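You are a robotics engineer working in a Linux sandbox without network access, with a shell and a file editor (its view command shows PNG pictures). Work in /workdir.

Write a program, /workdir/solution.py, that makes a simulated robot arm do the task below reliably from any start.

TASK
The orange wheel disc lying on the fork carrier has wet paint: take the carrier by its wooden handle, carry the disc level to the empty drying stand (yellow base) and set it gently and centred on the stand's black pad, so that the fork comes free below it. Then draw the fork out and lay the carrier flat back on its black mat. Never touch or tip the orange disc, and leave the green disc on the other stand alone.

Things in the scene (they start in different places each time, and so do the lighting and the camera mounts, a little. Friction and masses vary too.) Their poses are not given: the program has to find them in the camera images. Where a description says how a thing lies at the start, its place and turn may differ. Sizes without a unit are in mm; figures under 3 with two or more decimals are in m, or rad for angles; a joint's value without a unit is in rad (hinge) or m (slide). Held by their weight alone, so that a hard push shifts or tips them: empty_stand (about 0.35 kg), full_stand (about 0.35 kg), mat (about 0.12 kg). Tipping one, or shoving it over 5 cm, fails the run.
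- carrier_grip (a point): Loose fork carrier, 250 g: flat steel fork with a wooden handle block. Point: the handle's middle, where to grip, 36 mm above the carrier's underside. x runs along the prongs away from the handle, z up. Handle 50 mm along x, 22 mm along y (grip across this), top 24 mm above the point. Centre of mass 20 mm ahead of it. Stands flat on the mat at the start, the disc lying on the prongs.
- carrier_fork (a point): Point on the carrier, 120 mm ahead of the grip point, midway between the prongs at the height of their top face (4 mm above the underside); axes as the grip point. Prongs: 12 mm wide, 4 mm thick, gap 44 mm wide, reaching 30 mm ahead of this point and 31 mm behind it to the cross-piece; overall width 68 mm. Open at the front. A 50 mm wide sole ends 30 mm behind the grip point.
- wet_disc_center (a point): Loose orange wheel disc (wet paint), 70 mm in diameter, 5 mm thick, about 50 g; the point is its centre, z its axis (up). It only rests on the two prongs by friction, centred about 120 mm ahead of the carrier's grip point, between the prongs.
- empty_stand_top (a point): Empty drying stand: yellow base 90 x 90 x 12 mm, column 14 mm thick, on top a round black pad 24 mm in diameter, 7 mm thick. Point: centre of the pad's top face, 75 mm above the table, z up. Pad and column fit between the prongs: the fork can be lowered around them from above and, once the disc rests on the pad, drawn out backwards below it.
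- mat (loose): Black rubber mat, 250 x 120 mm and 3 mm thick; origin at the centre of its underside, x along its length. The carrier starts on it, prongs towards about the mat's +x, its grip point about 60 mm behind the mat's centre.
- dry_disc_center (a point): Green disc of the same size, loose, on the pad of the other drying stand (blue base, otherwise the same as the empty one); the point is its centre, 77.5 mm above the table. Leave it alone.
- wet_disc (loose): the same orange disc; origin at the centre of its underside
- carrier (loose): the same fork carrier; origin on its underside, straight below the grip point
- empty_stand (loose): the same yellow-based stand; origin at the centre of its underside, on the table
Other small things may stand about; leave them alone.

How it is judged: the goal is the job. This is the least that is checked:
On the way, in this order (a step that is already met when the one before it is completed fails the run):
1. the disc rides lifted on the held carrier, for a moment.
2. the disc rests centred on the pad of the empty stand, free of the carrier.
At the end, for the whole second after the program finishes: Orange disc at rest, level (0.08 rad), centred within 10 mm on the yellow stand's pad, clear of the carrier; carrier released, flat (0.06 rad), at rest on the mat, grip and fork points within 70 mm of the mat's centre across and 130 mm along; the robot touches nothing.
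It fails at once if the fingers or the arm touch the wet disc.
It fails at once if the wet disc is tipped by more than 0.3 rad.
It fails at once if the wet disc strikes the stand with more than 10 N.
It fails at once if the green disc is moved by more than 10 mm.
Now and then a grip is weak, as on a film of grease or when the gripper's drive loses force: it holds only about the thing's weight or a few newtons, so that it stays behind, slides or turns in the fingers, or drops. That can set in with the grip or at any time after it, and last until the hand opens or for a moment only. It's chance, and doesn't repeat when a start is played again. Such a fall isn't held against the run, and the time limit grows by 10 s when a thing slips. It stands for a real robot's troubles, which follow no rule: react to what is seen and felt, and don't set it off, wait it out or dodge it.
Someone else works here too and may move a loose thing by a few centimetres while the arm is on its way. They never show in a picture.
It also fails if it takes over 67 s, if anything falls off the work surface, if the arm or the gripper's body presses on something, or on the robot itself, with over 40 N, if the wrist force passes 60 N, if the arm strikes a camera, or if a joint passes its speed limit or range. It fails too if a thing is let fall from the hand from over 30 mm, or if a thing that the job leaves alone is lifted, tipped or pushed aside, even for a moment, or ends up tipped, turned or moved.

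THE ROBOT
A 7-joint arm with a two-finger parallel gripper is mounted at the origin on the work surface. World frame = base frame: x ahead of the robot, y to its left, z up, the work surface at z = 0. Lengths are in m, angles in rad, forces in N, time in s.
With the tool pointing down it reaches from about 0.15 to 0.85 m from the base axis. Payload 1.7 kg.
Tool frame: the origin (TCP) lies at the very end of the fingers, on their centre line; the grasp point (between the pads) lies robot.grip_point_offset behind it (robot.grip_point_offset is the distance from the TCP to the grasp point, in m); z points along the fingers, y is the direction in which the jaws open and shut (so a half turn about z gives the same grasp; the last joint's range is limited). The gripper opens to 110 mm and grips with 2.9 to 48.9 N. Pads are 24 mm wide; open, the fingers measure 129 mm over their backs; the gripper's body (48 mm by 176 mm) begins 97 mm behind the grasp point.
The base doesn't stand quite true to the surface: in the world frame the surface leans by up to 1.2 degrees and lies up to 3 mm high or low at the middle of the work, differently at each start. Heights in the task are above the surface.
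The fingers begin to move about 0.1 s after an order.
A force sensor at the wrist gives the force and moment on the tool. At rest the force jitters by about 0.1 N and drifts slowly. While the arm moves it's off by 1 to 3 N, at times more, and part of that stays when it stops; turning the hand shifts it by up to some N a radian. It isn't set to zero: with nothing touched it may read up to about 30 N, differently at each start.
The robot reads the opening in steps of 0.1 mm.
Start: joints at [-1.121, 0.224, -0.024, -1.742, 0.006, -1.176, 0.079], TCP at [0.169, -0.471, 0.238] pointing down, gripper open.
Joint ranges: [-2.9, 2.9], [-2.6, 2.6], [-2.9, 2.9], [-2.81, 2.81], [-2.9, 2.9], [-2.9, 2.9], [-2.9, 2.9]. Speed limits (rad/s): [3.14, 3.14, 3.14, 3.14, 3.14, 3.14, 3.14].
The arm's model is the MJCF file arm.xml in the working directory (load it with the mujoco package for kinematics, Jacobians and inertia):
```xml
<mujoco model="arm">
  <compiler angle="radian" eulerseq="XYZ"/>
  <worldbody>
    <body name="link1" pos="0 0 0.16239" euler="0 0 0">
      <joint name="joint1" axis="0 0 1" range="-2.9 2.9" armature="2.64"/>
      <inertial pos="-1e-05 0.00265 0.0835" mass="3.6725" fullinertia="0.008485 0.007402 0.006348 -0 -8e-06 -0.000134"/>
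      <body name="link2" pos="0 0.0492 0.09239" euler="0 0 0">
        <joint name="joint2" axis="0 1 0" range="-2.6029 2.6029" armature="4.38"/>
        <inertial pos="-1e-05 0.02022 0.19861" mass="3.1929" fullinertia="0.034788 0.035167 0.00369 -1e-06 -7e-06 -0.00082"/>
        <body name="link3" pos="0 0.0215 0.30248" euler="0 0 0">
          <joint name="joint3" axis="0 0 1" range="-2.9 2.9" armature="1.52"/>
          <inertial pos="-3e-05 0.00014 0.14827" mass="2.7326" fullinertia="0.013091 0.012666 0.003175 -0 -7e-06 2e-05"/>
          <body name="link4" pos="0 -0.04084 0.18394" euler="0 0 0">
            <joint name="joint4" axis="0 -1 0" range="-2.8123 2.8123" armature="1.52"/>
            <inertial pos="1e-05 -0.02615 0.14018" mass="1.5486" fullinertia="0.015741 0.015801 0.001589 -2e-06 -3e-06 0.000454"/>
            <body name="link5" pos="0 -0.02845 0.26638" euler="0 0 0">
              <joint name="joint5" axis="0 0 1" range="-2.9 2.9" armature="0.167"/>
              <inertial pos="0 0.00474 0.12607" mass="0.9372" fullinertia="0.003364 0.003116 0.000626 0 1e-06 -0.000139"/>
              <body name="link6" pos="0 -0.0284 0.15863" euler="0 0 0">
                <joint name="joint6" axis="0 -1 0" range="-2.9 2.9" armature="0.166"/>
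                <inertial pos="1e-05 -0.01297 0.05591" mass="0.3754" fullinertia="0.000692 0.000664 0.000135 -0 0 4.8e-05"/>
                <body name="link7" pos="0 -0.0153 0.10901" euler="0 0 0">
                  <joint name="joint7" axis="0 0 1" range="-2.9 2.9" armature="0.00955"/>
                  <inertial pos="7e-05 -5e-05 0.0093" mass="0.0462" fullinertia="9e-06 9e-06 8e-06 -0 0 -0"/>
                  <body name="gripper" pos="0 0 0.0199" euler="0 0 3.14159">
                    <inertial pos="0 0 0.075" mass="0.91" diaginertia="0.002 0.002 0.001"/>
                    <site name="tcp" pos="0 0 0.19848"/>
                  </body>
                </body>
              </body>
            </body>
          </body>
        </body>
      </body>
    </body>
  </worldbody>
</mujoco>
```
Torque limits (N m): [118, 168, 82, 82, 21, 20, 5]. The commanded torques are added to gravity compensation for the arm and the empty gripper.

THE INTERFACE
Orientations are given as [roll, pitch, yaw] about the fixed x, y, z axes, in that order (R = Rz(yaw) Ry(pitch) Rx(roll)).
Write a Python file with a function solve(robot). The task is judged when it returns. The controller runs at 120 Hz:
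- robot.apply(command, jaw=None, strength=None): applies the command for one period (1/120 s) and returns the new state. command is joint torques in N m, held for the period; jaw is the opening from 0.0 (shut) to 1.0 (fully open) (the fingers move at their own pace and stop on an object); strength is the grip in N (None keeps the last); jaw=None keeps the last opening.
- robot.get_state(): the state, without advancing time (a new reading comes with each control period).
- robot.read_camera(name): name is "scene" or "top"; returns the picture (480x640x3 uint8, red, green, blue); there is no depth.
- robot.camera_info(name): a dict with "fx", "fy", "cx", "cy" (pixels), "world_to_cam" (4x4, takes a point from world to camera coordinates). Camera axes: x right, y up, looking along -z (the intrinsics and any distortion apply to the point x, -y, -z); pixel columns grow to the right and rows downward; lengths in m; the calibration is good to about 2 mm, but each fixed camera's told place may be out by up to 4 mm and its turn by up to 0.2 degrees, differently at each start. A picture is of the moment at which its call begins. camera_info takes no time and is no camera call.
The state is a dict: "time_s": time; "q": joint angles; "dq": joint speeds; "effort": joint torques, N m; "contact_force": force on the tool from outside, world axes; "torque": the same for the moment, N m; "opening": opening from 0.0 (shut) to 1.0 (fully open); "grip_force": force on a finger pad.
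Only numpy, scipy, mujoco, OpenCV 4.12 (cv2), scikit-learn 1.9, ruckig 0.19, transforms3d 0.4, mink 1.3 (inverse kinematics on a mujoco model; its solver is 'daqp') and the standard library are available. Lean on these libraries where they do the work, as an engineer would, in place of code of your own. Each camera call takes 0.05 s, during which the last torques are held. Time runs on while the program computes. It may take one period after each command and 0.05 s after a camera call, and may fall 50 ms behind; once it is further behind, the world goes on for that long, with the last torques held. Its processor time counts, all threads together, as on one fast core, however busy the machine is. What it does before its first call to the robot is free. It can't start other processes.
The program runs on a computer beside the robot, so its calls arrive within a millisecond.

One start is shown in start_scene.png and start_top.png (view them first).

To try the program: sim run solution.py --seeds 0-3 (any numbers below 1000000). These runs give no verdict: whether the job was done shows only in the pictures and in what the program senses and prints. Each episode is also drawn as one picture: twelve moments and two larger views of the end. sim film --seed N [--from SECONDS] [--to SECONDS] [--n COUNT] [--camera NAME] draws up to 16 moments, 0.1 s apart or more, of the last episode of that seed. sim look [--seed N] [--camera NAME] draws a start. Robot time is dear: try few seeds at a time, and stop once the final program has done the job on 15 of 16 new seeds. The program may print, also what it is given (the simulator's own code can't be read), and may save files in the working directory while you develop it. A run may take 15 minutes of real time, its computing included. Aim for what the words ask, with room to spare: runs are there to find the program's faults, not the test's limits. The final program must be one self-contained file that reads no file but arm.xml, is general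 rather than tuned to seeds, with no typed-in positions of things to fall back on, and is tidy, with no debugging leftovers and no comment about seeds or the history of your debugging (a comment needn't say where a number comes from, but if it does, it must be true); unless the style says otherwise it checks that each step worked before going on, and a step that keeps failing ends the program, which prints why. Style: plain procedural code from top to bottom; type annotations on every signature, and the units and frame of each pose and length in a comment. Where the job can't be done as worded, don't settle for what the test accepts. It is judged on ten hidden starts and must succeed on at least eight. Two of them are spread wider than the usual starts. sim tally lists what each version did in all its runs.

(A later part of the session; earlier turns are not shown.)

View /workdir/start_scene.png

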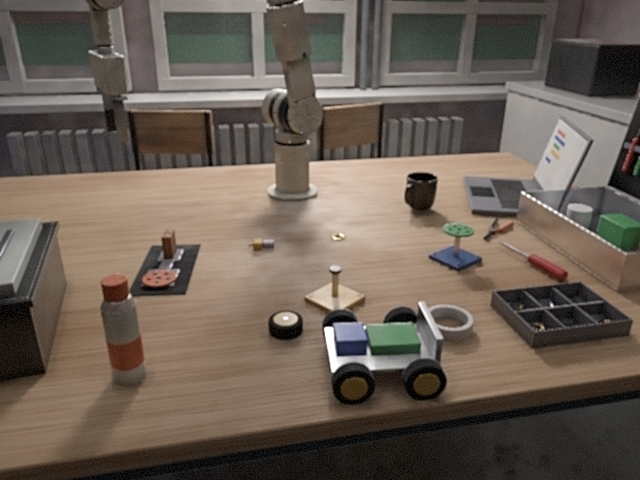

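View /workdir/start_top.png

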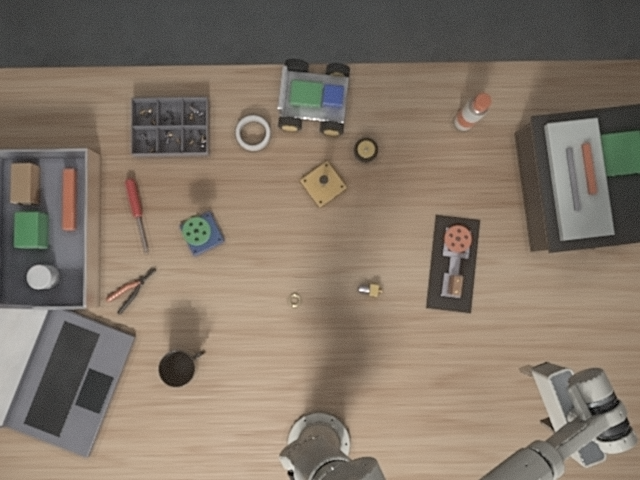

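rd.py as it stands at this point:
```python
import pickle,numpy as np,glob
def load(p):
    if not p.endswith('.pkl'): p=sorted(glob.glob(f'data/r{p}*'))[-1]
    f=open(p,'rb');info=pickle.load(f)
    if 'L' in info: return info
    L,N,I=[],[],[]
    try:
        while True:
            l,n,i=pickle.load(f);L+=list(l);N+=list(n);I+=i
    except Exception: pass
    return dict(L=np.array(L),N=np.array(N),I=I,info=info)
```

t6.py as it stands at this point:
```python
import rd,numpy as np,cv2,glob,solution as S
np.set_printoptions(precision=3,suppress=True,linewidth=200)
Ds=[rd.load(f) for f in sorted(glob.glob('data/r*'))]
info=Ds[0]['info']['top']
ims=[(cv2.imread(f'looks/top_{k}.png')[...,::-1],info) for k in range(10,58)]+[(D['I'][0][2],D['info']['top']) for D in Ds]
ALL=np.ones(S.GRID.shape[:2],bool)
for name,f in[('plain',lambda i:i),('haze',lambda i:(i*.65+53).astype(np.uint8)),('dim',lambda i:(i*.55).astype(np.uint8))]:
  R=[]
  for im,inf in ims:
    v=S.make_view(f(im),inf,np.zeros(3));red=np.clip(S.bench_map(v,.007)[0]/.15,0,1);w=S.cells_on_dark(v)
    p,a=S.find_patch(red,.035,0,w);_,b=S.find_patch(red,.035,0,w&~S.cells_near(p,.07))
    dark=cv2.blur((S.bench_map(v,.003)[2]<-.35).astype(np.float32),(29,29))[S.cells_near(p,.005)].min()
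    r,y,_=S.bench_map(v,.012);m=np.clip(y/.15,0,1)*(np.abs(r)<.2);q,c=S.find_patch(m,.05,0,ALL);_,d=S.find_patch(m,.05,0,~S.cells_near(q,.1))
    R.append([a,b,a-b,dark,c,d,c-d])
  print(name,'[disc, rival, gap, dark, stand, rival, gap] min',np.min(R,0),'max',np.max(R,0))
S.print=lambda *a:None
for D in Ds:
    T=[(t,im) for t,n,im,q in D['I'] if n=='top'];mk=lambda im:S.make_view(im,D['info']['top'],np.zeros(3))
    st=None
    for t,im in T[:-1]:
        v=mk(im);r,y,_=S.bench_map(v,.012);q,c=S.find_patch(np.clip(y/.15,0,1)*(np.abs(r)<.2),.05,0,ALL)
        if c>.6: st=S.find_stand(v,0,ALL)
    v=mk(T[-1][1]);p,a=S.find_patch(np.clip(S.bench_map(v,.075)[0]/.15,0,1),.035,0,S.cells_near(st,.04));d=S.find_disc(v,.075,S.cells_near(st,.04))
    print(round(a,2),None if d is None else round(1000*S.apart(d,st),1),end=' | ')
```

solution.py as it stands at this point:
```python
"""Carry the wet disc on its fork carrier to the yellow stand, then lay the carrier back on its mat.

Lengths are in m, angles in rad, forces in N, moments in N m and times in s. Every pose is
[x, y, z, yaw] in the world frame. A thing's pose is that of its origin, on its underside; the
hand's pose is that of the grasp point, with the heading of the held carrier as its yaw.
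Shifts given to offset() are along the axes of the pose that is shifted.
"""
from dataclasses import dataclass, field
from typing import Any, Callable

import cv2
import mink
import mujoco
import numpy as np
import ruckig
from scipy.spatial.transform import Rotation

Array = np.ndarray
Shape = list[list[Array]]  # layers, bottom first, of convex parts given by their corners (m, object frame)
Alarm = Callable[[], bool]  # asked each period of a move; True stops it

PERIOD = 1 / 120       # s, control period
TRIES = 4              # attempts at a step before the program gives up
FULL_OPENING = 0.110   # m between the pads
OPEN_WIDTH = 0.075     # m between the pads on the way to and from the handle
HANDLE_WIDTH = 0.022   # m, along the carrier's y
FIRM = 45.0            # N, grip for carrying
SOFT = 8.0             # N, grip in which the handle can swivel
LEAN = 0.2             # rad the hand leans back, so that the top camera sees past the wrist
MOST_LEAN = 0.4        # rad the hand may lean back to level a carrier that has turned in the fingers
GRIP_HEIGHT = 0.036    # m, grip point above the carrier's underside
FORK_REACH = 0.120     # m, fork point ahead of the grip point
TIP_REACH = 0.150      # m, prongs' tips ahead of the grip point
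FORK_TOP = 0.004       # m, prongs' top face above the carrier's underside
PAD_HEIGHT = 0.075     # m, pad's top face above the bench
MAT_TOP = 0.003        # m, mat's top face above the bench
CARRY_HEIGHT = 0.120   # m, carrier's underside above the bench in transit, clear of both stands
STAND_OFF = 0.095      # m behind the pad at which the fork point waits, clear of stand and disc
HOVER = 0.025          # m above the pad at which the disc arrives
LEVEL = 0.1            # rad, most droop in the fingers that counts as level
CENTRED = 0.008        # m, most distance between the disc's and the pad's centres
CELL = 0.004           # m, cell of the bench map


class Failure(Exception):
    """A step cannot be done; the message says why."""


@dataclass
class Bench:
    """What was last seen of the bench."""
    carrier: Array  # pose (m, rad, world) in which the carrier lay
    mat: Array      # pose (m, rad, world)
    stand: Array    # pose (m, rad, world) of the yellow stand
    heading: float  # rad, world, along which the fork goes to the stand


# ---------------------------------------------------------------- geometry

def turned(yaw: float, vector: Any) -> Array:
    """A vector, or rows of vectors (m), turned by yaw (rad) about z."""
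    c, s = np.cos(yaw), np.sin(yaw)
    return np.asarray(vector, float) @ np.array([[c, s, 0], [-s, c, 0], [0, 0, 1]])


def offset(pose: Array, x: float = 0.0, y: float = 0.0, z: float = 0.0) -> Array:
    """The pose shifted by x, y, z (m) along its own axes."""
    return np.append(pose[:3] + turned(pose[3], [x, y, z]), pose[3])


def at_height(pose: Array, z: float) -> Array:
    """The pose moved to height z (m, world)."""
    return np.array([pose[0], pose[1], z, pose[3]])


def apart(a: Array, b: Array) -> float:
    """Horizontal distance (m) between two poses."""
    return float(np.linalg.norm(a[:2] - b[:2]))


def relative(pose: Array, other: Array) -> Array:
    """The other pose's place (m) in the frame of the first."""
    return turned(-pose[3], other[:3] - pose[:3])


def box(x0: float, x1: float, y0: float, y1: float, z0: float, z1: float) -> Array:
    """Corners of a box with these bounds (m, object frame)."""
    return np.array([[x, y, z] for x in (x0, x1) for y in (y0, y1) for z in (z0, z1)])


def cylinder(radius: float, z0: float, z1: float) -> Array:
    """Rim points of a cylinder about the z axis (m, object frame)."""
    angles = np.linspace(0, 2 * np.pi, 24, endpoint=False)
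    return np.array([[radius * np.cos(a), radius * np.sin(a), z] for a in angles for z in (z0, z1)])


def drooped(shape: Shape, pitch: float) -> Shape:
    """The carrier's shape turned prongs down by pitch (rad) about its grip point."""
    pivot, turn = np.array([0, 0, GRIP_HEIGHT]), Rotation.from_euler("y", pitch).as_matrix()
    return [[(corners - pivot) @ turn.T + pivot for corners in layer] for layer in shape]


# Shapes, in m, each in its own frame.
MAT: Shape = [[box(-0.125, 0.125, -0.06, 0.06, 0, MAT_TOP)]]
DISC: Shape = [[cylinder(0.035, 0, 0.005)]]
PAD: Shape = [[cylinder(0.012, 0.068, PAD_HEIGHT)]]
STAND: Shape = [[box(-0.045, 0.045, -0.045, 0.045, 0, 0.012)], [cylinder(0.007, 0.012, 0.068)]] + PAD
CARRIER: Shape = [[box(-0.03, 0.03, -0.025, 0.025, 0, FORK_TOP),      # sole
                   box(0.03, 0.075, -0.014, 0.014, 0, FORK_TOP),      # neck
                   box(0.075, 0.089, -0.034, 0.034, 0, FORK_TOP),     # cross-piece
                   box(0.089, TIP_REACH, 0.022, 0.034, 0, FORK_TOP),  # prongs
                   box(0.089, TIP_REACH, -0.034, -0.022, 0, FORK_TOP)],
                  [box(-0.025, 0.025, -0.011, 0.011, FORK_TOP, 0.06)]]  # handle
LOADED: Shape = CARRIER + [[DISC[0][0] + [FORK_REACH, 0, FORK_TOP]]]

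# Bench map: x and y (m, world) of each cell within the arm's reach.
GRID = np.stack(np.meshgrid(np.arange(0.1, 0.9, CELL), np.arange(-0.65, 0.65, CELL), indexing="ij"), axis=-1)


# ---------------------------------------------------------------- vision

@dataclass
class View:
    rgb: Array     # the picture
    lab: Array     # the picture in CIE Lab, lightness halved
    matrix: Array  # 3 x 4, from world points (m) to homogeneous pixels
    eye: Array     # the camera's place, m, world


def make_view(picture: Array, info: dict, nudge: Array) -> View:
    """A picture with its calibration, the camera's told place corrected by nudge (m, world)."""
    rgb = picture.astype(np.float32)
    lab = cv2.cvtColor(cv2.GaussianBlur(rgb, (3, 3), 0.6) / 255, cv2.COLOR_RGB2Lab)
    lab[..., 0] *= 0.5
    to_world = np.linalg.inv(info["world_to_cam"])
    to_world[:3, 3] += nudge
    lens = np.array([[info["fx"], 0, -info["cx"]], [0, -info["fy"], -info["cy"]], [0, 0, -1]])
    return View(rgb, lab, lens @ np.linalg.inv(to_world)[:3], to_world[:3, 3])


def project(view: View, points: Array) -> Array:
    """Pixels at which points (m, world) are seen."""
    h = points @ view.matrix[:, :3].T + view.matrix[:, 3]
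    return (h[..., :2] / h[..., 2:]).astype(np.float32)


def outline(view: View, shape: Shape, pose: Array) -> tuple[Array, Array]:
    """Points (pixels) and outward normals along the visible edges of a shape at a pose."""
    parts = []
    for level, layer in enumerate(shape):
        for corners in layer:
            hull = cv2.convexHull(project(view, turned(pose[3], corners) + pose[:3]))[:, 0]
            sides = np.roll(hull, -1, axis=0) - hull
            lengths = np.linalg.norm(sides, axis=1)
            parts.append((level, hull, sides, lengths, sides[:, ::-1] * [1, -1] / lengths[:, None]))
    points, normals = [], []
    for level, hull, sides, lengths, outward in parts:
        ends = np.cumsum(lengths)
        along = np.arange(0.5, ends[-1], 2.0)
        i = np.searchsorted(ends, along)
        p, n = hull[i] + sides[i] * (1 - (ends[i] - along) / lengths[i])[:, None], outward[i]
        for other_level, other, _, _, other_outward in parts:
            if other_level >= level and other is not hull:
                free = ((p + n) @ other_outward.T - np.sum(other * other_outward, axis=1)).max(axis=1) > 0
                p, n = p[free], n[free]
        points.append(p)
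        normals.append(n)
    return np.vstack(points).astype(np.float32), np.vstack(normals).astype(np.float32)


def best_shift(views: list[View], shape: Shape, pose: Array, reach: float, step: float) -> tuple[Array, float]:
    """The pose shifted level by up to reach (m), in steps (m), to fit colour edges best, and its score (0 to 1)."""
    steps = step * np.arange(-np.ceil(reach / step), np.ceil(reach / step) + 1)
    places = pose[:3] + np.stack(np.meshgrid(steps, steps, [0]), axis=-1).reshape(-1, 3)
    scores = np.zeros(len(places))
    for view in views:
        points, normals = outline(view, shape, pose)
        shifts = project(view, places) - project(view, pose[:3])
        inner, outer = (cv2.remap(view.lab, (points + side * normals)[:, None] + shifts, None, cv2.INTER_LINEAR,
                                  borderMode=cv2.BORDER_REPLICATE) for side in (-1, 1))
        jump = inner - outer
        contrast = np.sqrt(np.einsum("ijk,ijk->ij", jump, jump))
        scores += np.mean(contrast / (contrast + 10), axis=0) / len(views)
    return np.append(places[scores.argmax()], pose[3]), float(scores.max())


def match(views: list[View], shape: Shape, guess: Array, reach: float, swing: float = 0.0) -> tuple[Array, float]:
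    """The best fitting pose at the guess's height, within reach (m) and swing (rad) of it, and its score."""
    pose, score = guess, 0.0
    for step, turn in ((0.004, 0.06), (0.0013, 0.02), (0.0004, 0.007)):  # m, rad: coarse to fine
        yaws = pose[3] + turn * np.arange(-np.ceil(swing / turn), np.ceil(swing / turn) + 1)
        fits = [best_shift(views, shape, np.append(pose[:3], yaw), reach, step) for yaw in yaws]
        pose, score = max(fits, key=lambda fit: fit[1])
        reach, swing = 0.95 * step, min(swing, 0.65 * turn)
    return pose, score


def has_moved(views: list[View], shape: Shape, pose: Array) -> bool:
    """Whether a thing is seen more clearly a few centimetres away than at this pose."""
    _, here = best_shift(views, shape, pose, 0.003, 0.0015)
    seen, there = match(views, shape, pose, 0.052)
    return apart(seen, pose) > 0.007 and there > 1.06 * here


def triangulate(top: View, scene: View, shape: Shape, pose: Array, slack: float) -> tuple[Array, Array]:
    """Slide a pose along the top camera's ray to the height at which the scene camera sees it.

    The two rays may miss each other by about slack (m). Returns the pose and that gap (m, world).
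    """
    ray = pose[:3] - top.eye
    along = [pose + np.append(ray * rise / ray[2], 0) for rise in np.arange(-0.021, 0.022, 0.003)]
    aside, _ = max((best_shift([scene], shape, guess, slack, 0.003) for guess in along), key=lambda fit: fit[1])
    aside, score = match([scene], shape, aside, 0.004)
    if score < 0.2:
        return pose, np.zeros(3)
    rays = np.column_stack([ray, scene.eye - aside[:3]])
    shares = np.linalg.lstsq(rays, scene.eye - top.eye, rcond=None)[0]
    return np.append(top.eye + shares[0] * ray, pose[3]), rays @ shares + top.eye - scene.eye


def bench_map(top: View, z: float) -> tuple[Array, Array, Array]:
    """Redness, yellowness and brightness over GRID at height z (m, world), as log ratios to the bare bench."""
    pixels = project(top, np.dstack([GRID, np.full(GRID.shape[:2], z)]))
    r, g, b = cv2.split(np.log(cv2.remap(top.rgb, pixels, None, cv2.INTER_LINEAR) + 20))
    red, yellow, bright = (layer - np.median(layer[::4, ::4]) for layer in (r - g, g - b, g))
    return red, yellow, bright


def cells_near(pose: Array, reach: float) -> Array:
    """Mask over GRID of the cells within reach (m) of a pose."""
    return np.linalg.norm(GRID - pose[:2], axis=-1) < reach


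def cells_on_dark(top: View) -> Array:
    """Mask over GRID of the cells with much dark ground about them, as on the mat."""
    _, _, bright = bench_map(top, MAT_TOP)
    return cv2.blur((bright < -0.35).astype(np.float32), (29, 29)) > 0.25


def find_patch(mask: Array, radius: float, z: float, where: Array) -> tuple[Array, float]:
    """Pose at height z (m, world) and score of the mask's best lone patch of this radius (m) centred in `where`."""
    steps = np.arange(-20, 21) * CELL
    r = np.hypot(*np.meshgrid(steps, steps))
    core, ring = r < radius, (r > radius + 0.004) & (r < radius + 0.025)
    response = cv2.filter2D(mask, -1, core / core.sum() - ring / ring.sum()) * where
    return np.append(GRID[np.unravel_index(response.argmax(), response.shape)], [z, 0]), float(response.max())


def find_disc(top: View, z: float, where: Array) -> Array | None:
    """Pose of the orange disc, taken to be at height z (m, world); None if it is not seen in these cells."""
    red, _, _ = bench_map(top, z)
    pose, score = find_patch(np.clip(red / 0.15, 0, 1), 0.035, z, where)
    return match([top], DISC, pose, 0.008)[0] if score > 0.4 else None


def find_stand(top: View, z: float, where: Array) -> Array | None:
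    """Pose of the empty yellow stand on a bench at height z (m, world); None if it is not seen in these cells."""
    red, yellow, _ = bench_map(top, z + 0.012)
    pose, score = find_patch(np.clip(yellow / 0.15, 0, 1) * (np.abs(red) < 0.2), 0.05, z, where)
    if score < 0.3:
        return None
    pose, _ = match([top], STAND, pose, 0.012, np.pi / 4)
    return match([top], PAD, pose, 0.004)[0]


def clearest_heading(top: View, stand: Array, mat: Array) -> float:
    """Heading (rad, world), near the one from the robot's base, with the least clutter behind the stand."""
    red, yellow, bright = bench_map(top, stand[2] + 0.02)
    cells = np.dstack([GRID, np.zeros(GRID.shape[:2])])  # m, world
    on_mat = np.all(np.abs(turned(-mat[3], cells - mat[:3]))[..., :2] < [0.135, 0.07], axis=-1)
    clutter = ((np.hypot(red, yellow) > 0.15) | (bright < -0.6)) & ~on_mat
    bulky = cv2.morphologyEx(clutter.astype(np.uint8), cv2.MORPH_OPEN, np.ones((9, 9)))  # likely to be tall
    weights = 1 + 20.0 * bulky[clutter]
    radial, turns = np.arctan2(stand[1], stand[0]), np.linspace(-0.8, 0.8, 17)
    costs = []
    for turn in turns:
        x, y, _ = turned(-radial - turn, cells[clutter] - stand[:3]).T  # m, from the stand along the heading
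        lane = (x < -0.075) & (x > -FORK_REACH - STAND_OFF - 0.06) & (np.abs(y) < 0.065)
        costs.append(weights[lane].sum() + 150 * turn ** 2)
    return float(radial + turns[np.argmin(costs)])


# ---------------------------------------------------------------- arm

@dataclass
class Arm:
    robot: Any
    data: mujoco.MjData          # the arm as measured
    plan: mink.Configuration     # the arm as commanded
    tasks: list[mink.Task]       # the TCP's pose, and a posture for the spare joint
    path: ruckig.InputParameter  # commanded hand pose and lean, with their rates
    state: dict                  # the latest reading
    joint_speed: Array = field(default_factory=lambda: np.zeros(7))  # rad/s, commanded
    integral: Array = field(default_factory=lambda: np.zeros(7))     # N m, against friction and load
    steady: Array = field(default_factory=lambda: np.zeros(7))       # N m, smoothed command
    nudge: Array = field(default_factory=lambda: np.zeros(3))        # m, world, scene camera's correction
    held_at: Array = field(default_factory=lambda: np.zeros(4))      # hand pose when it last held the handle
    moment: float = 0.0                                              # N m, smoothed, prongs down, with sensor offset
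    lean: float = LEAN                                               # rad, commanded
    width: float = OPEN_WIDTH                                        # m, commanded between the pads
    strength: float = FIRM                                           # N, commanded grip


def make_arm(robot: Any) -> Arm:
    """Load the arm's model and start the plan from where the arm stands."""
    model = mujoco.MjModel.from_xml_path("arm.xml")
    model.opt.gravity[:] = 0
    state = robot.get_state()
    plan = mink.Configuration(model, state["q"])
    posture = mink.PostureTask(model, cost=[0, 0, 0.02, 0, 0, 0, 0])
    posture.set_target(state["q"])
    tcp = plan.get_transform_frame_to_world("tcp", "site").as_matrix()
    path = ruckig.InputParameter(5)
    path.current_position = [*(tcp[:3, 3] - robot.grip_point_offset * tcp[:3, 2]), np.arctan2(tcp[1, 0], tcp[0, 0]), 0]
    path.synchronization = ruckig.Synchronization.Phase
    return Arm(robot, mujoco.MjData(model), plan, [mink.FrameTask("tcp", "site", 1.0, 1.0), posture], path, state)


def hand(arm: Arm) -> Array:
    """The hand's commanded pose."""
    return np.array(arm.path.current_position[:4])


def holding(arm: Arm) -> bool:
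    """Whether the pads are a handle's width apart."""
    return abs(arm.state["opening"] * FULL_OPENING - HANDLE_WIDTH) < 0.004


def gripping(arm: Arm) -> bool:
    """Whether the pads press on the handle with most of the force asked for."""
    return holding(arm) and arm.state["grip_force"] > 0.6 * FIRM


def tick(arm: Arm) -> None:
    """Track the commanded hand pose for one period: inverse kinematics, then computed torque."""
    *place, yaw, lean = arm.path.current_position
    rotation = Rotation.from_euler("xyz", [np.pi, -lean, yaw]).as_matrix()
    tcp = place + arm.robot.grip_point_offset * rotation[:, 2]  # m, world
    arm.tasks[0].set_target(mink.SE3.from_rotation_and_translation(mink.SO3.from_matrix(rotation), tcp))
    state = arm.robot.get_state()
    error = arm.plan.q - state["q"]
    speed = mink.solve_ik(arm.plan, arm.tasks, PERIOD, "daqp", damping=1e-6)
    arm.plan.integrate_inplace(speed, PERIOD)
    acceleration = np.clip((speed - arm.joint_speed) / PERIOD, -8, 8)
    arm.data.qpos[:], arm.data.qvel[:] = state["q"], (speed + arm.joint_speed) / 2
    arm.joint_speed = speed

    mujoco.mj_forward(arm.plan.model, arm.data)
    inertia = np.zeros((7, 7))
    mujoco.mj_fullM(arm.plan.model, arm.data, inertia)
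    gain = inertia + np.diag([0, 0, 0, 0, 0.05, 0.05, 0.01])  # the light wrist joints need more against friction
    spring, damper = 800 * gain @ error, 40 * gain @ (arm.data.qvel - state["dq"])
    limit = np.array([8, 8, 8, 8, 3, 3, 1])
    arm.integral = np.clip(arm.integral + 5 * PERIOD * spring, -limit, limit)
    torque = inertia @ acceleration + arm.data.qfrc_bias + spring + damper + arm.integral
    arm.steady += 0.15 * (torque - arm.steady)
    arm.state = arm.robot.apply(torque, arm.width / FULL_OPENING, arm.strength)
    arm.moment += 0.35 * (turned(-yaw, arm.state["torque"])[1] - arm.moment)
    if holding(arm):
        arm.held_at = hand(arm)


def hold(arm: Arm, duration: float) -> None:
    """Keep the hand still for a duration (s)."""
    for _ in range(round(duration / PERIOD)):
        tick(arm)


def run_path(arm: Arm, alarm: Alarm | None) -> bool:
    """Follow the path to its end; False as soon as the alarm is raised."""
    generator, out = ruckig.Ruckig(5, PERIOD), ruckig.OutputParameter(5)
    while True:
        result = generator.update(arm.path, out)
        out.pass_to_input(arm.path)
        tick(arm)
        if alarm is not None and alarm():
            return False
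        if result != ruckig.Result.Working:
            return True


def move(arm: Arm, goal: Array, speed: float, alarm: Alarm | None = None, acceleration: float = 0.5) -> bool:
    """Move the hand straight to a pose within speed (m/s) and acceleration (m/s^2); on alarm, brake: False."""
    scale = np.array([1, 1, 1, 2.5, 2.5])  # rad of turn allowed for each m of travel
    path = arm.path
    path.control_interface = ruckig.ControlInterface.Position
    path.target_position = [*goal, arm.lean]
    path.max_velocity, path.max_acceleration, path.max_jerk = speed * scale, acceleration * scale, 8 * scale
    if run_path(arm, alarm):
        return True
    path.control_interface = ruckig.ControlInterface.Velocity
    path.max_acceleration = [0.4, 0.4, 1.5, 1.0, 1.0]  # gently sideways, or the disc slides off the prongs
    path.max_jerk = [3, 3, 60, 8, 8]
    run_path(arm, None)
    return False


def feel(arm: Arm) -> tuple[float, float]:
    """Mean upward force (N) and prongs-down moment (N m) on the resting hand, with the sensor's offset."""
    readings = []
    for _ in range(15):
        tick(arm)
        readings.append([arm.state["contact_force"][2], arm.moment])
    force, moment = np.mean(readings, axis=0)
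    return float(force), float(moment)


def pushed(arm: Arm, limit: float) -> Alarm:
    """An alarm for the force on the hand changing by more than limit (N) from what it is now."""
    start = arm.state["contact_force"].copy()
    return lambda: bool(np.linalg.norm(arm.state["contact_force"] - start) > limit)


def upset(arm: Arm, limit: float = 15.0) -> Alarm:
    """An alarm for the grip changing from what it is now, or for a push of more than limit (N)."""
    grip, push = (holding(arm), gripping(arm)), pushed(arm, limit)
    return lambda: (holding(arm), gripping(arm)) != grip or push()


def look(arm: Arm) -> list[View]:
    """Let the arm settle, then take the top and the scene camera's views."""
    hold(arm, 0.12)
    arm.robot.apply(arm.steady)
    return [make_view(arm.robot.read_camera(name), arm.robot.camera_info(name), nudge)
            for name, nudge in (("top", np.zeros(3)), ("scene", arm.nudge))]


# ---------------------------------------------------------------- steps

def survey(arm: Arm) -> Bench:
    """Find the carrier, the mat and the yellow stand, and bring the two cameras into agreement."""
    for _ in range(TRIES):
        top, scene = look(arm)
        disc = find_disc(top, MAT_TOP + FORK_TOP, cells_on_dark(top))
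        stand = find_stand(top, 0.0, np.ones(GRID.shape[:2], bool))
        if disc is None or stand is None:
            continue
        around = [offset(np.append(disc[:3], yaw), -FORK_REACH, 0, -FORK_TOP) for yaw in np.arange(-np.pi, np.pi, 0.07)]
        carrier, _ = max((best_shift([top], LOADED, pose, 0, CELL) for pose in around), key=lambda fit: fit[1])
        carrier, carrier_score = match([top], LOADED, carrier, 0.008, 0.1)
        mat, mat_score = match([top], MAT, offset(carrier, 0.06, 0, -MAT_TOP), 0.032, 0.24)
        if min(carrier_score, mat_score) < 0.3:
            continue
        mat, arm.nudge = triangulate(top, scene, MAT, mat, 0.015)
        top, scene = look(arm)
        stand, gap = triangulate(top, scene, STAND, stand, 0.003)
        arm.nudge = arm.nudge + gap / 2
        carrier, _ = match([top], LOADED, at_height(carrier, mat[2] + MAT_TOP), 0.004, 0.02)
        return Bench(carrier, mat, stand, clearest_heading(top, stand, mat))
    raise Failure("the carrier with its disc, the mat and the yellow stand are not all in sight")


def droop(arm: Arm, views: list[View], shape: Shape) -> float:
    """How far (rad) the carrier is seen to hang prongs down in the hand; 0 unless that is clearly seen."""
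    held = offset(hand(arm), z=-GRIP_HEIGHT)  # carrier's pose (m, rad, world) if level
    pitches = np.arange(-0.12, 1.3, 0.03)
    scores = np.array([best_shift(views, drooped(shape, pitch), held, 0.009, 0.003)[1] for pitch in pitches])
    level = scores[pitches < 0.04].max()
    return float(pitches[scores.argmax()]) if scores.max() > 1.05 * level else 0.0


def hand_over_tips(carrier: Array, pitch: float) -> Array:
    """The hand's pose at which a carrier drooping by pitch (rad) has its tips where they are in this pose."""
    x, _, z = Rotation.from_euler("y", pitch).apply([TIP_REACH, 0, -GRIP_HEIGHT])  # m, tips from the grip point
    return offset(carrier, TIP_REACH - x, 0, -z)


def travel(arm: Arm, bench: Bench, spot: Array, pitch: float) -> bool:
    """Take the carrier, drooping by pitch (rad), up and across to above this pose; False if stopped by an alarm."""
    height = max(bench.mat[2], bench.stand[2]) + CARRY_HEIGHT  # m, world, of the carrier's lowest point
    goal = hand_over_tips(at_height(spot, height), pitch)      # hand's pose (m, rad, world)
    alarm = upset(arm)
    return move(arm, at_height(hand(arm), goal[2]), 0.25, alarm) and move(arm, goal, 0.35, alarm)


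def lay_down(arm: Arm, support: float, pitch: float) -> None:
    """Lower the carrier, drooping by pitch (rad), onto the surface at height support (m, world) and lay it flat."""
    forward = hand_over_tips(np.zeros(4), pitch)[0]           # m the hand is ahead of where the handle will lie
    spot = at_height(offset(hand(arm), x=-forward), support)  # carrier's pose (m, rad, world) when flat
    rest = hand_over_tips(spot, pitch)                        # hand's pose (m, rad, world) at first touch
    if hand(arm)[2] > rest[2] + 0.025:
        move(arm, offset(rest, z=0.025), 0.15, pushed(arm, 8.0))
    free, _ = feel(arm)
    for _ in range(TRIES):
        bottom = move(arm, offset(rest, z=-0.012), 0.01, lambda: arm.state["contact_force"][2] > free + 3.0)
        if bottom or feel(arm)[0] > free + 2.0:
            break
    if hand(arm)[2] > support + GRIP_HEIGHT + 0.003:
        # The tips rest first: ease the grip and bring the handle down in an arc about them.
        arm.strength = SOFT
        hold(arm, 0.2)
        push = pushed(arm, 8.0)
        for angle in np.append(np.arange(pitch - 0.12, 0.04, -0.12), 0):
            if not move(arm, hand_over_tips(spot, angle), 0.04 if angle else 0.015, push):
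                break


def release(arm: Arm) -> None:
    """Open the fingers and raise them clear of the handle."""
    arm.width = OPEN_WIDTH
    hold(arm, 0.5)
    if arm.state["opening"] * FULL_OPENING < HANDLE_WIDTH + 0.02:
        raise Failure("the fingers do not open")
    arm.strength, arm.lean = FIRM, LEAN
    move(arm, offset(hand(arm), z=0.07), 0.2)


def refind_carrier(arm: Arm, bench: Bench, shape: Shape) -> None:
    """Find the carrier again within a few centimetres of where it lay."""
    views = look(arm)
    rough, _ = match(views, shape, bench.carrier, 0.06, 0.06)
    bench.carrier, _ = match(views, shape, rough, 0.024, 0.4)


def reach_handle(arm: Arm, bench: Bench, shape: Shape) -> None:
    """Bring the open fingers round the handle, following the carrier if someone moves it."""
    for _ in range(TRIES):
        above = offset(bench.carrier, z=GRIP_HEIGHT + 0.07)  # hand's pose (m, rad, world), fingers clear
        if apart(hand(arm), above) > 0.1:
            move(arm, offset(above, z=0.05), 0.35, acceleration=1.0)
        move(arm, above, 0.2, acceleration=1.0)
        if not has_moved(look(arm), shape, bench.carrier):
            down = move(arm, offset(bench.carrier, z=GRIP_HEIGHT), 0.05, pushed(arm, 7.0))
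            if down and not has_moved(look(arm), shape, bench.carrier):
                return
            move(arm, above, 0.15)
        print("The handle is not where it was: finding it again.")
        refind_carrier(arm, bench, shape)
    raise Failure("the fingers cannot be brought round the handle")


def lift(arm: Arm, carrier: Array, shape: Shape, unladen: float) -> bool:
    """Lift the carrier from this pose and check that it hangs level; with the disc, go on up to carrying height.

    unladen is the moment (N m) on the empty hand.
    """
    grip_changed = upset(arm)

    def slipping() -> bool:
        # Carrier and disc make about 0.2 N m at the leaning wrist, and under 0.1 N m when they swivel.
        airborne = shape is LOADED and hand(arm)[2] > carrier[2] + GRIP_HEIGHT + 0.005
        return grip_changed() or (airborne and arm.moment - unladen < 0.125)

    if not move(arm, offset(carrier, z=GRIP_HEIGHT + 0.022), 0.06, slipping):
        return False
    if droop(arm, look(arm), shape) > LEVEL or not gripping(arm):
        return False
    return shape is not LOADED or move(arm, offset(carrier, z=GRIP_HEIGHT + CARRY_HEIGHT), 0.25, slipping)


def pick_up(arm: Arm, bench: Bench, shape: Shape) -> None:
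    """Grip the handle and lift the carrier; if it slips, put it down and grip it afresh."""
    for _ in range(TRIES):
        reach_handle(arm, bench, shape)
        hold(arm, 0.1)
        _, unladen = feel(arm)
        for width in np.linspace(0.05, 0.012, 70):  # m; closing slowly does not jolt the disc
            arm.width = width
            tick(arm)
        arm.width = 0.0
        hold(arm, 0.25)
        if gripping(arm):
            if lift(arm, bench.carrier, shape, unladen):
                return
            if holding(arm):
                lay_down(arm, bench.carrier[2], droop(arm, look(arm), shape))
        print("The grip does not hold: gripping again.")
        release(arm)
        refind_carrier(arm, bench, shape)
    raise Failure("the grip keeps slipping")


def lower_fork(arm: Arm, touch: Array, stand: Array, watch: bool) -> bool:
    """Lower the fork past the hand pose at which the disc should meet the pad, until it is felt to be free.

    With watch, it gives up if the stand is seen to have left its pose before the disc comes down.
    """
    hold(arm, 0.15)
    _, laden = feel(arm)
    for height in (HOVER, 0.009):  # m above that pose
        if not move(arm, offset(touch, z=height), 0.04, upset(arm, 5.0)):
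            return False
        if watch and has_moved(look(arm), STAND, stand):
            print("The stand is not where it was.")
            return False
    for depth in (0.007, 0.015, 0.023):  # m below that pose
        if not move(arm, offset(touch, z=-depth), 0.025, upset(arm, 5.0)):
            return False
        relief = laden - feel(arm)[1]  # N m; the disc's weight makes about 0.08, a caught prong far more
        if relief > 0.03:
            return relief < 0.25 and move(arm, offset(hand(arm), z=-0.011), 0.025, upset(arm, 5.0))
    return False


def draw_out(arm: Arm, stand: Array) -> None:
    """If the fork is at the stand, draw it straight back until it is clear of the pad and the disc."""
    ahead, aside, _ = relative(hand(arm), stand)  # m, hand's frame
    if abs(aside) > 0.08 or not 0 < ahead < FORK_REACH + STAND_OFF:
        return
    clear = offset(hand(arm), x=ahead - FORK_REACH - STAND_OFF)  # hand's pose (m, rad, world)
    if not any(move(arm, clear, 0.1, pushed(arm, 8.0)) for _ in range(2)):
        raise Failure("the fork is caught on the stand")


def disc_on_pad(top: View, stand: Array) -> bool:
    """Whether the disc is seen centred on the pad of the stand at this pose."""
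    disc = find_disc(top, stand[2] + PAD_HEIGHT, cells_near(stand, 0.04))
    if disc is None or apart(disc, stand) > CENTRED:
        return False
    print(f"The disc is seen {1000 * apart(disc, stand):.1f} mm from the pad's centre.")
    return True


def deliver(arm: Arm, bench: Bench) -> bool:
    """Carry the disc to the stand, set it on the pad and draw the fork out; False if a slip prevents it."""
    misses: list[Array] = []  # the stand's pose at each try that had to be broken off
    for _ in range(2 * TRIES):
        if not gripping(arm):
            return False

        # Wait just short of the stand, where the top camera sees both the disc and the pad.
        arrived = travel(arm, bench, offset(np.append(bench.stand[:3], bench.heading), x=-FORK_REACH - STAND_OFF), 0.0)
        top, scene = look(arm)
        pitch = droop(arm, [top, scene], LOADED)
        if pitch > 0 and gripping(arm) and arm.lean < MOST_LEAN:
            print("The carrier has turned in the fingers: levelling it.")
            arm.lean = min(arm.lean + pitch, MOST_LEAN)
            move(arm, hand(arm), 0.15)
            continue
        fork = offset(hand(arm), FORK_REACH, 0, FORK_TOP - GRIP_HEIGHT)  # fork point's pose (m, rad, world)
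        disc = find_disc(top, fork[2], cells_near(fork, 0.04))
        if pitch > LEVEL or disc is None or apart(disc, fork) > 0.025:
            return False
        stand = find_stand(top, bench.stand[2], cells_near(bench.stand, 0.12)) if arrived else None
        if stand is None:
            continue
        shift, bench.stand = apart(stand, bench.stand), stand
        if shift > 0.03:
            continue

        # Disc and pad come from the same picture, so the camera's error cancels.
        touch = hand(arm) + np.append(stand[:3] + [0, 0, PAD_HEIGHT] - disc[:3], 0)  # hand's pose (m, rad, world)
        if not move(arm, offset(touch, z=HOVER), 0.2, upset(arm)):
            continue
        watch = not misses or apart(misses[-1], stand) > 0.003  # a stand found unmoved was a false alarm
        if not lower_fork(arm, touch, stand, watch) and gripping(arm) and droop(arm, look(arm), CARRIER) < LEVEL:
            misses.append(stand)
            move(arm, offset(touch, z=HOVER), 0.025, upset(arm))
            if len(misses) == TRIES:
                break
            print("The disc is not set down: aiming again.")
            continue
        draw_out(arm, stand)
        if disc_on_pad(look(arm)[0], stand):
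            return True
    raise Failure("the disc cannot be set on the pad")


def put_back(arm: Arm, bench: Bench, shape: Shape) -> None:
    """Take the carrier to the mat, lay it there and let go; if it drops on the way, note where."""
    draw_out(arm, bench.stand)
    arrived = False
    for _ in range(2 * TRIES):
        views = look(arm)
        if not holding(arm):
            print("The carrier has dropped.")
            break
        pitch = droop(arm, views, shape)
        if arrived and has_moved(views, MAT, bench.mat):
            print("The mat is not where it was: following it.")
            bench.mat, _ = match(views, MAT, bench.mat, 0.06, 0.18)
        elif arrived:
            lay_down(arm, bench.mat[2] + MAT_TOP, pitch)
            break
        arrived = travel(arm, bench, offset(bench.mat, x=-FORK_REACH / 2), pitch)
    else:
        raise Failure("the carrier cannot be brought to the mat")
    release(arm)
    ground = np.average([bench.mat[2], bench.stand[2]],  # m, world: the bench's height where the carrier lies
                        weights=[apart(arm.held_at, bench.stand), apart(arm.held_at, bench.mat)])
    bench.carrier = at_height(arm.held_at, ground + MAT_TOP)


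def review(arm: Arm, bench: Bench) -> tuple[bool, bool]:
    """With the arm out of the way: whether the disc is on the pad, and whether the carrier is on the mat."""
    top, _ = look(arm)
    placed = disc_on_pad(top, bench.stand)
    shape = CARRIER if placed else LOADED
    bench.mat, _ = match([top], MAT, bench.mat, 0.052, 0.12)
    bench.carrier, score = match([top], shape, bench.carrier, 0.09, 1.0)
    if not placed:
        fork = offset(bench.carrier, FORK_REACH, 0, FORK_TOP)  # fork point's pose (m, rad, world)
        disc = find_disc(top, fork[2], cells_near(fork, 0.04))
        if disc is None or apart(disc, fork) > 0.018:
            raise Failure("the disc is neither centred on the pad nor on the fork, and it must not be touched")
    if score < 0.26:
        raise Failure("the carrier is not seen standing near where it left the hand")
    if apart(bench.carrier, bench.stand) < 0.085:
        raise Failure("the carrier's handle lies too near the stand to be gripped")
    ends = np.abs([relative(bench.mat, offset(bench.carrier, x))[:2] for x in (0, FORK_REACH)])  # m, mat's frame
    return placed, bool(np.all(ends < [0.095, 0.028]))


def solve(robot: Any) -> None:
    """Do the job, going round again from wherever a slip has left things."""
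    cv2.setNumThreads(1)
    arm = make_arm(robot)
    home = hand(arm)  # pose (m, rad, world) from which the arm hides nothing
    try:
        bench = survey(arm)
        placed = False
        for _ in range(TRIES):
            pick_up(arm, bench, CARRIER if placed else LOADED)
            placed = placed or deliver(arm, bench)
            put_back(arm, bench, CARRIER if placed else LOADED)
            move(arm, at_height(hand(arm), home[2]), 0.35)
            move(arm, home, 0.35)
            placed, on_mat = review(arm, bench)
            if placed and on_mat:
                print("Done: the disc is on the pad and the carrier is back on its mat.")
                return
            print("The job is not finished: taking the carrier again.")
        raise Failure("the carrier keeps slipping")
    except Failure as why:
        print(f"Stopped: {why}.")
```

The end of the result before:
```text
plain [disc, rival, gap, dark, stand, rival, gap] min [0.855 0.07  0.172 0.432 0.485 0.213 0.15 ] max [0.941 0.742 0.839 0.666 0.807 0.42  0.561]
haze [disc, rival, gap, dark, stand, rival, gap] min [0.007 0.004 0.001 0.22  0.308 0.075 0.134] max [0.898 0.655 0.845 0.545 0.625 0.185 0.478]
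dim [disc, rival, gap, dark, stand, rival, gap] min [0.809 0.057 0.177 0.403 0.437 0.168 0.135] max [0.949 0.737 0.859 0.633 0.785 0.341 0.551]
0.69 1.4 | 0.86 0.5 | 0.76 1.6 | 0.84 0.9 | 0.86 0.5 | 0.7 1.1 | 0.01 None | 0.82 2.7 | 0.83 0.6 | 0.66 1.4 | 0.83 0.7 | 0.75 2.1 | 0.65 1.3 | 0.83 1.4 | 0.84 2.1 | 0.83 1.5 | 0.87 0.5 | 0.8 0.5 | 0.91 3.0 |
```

```bash
cd /workdir; python - <<'E'
s=open('master.py').read()
def rep(a,b):
    global s
    assert s.count(a)==1,a
    s=s.replace(a,b)
def between(a,b,new):
    global s
    i=s.index(a);j=s.index(b,i)
    s=s[:i]+new+s[j:]
between('def cells_near','def clearest_heading','''def find_patches(mask: Array, radius: float, z: float, least: float) -> list[tuple[Array, float]]:
    """Poses at height z (m, world) and scores, above least, of the mask's best lone patches of this radius (m)."""
    steps = np.arange(-20, 21) * CELL
    r = np.hypot(*np.meshgrid(steps, steps))
    core, ring = r < radius, (r > radius + 0.004) & (r < radius + 0.025)
    response = cv2.filter2D(mask, -1, core / core.sum() - ring / ring.sum())
    patches = []
    while len(patches) < 4 and response.max() > least:
        place = GRID[np.unravel_index(response.argmax(), response.shape)]  # m, world
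        patches.append((np.append(place, [z, 0]), float(response.max())))
        response[np.linalg.norm(GRID - place, axis=-1) < 2 * radius] = 0
    return patches


def orange_discs(top: View, z: float) -> list[Array]:
    """Poses of what may be the orange disc, taken to be at height z (m, world)."""
    red, _, _ = bench_map(top, z)
    patches = find_patches(np.clip(red / 0.15, 0, 1), 0.035, z, 0.4)
    print("  disc patches", [round(score, 2) for _, score in patches])  #DBG
    return [match([top], DISC, pose, 0.008)[0] for pose, _ in patches]


def find_disc(top: View, expected: Array, reach: float) -> Array | None:
    """Pose of the orange disc; None if it is not seen within reach (m) of the expected pose."""
    return next((disc for disc in orange_discs(top, expected[2]) if apart(disc, expected) < reach), None)


def find_loaded_carrier(top: View) -> Array | None:
    """Pose of the carrier lying on the mat with the disc on its prongs; None if it is not in sight."""
    fits = []
    for disc in orange_discs(top, MAT_TOP + FORK_TOP):
        around = [offset(np.append(disc[:3], yaw), -FORK_REACH, 0, -FORK_TOP) for yaw in np.arange(-np.pi, np.pi, 0.07)]
        rough, _ = max((best_shift([top], LOADED, pose, 0, CELL) for pose in around), key=lambda fit: fit[1])
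        fits.append(match([top], LOADED, rough, 0.008, 0.1))
    print("  carrier fits", [round(score, 2) for _, score in fits])  #DBG
    carrier, score = max(fits, key=lambda fit: fit[1], default=(None, 0.0))
    return carrier if score > 0.3 else None


def find_stand(top: View, z: float) -> Array | None:
    """Pose of the empty yellow stand on a bench at height z (m, world); None if it is not in sight."""
    red, yellow, _ = bench_map(top, z + 0.012)
    fits = []
    for patch, colour in find_patches(np.clip(yellow / 0.15, 0, 1) * (np.abs(red) < 0.2), 0.05, z, 0.28):
        pose, _ = match([top], STAND, patch, 0.012, np.pi / 4)
        pose, pad = match([top], PAD, pose, 0.004)
        fits.append((pose, colour + pad))
    print("  stand fits", [round(score, 2) for _, score in fits])  #DBG
    return max(fits, key=lambda fit: fit[1], default=(None, 0.0))[0]


''')
between("        disc = find_disc(top, MAT_TOP + FORK_TOP, cells","        mat, arm.nudge",'''        carrier, stand = find_loaded_carrier(top), find_stand(top, 0.0)
        if carrier is None or stand is None:
            continue
        mat, score = match([top], MAT, offset(carrier, 0.06, 0, -MAT_TOP), 0.032, 0.24)
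        if score < 0.27:
            continue
''')
rep('''    disc = find_disc(top, stand[2] + PAD_HEIGHT, cells_near(stand, 0.04))
    if disc is None or apart(disc, stand) > CENTRED:''','''    disc = find_disc(top, offset(stand, z=PAD_HEIGHT), CENTRED)
    if disc is None:''')
between("        fork = offset(hand(arm), FORK_REACH","            return False",'''        disc = find_disc(top, offset(hand(arm), FORK_REACH, 0, FORK_TOP - GRIP_HEIGHT), 0.025)
        if pitch > LEVEL or disc is None:
''')
rep('''find_stand(top, bench.stand[2], cells_near(bench.stand, 0.12)) if arrived else None
        if stand is None:''','''find_stand(top, bench.stand[2]) if arrived else None
        if stand is None or apart(stand, bench.stand) > 0.12:''')
between("    if not placed:\n        fork","    if score < 0.26",'''    if not placed and find_disc(top, offset(bench.carrier, FORK_REACH, 0, FORK_TOP), 0.018) is None:
        raise Failure("the disc is neither centred on the pad nor on the fork, and it must not be touched")
''')
open('master.py','w').write(s)
open('solution.py','w').write(''.join(l for l in s.splitlines(True) if '#DBG' not in l))
E
awk 'length>120{print FNR": "length}' solution.py; grep -n cells_ solution.py
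cat > t6.py <<'E'
import rd,numpy as np,cv2,glob,time,master as S
cv2.setNumThreads(1)
np.set_printoptions(precision=3,suppress=True,linewidth=200)
Ds=[rd.load(f) for f in sorted(glob.glob('data/r*'))]
info=Ds[0]['info']['top']
ims=[(cv2.imread(f'looks/top_{k}.png')[...,::-1],info) for k in range(10,58)]+[(D['I'][0][2],D['info']['top']) for D in Ds]
P={}
S.print=lambda *a:P.__setitem__(a[0].strip(),a[1:])
base=None
for name,f in[('plain',lambda i:i),('haze',lambda i:(i*.65+53).astype(np.uint8)),('dim',lambda i:(i*.55).astype(np.uint8))]:
  R=[];X=[];t=time.process_time()
  for im,inf in ims:
    v=S.make_view(f(im),inf,np.zeros(3));c=S.find_loaded_carrier(v);s=S.find_stand(v,0)
    a=sorted(P['carrier fits'][0]+[0,0])[::-1];b=sorted(P['stand fits'][0]+[0,0])[::-1]
    R.append([a[0],a[1],a[0]-a[1],b[0],b[1],b[0]-b[1]]);X.append(np.r_[c[:2] if c is not None else [9,9],s[:2] if s is not None else [9,9]])
  X=np.array(X);base=X if base is None else base
  print(name,'[carrier, rival, gap, stand, rival, gap] min',np.min(R,0),'max',np.max(R,0),'dev',np.abs(X-base).max(0),round((time.process_time()-t)/len(ims),2))
for D in Ds:
    T=[(t,im) for t,n,im,q in D['I'] if n=='top'];mk=lambda im:S.make_view(im,D['info']['top'],np.zeros(3))
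    for t,im in T[:-1]:
        q=S.find_stand(mk(im),0)
        if q is not None and max(P['stand fits'][0])>1.1: st=q
    d=S.find_disc(mk(T[-1][1]),S.offset(st,z=.075),.008);print(None if d is None else round(1000*S.apart(d,st),1),len(P['disc patches'][0]),end=' | ')
E
python t6.py
```

```text
plain [carrier, rival, gap, stand, rival, gap] min [0.44 0.17 0.17 1.04 0.   0.35] max [0.56 0.34 0.36 1.4  0.75 1.34] dev [0. 0. 0. 0.] 0.33
haze [carrier, rival, gap, stand, rival, gap] min [0.34 0.   0.13 0.74 0.   0.74] max [0.45 0.24 0.42 1.12 0.   1.12] dev [0.001 0.001 0.    0.   ] 0.28
dim [carrier, rival, gap, stand, rival, gap] min [0.33 0.12 0.14 0.87 0.   0.3 ] max [0.44 0.25 0.3  1.26 0.62 1.26] dev [0.001 0.001 0.    0.001] 0.32
1.4 3 | 0.5 3 | 1.6 3 | 0.9 3 | 0.5 4 | 1.1 4 | None 4 | 2.7 4 | 0.6 4 | 1.4 4 | 0.7 3 | 2.1 3 | 1.3 2 | 1.4 3 | 2.1 3 | 1.5 3 | 0.5 4 | 0.5 3 | 3.0 4 |
```

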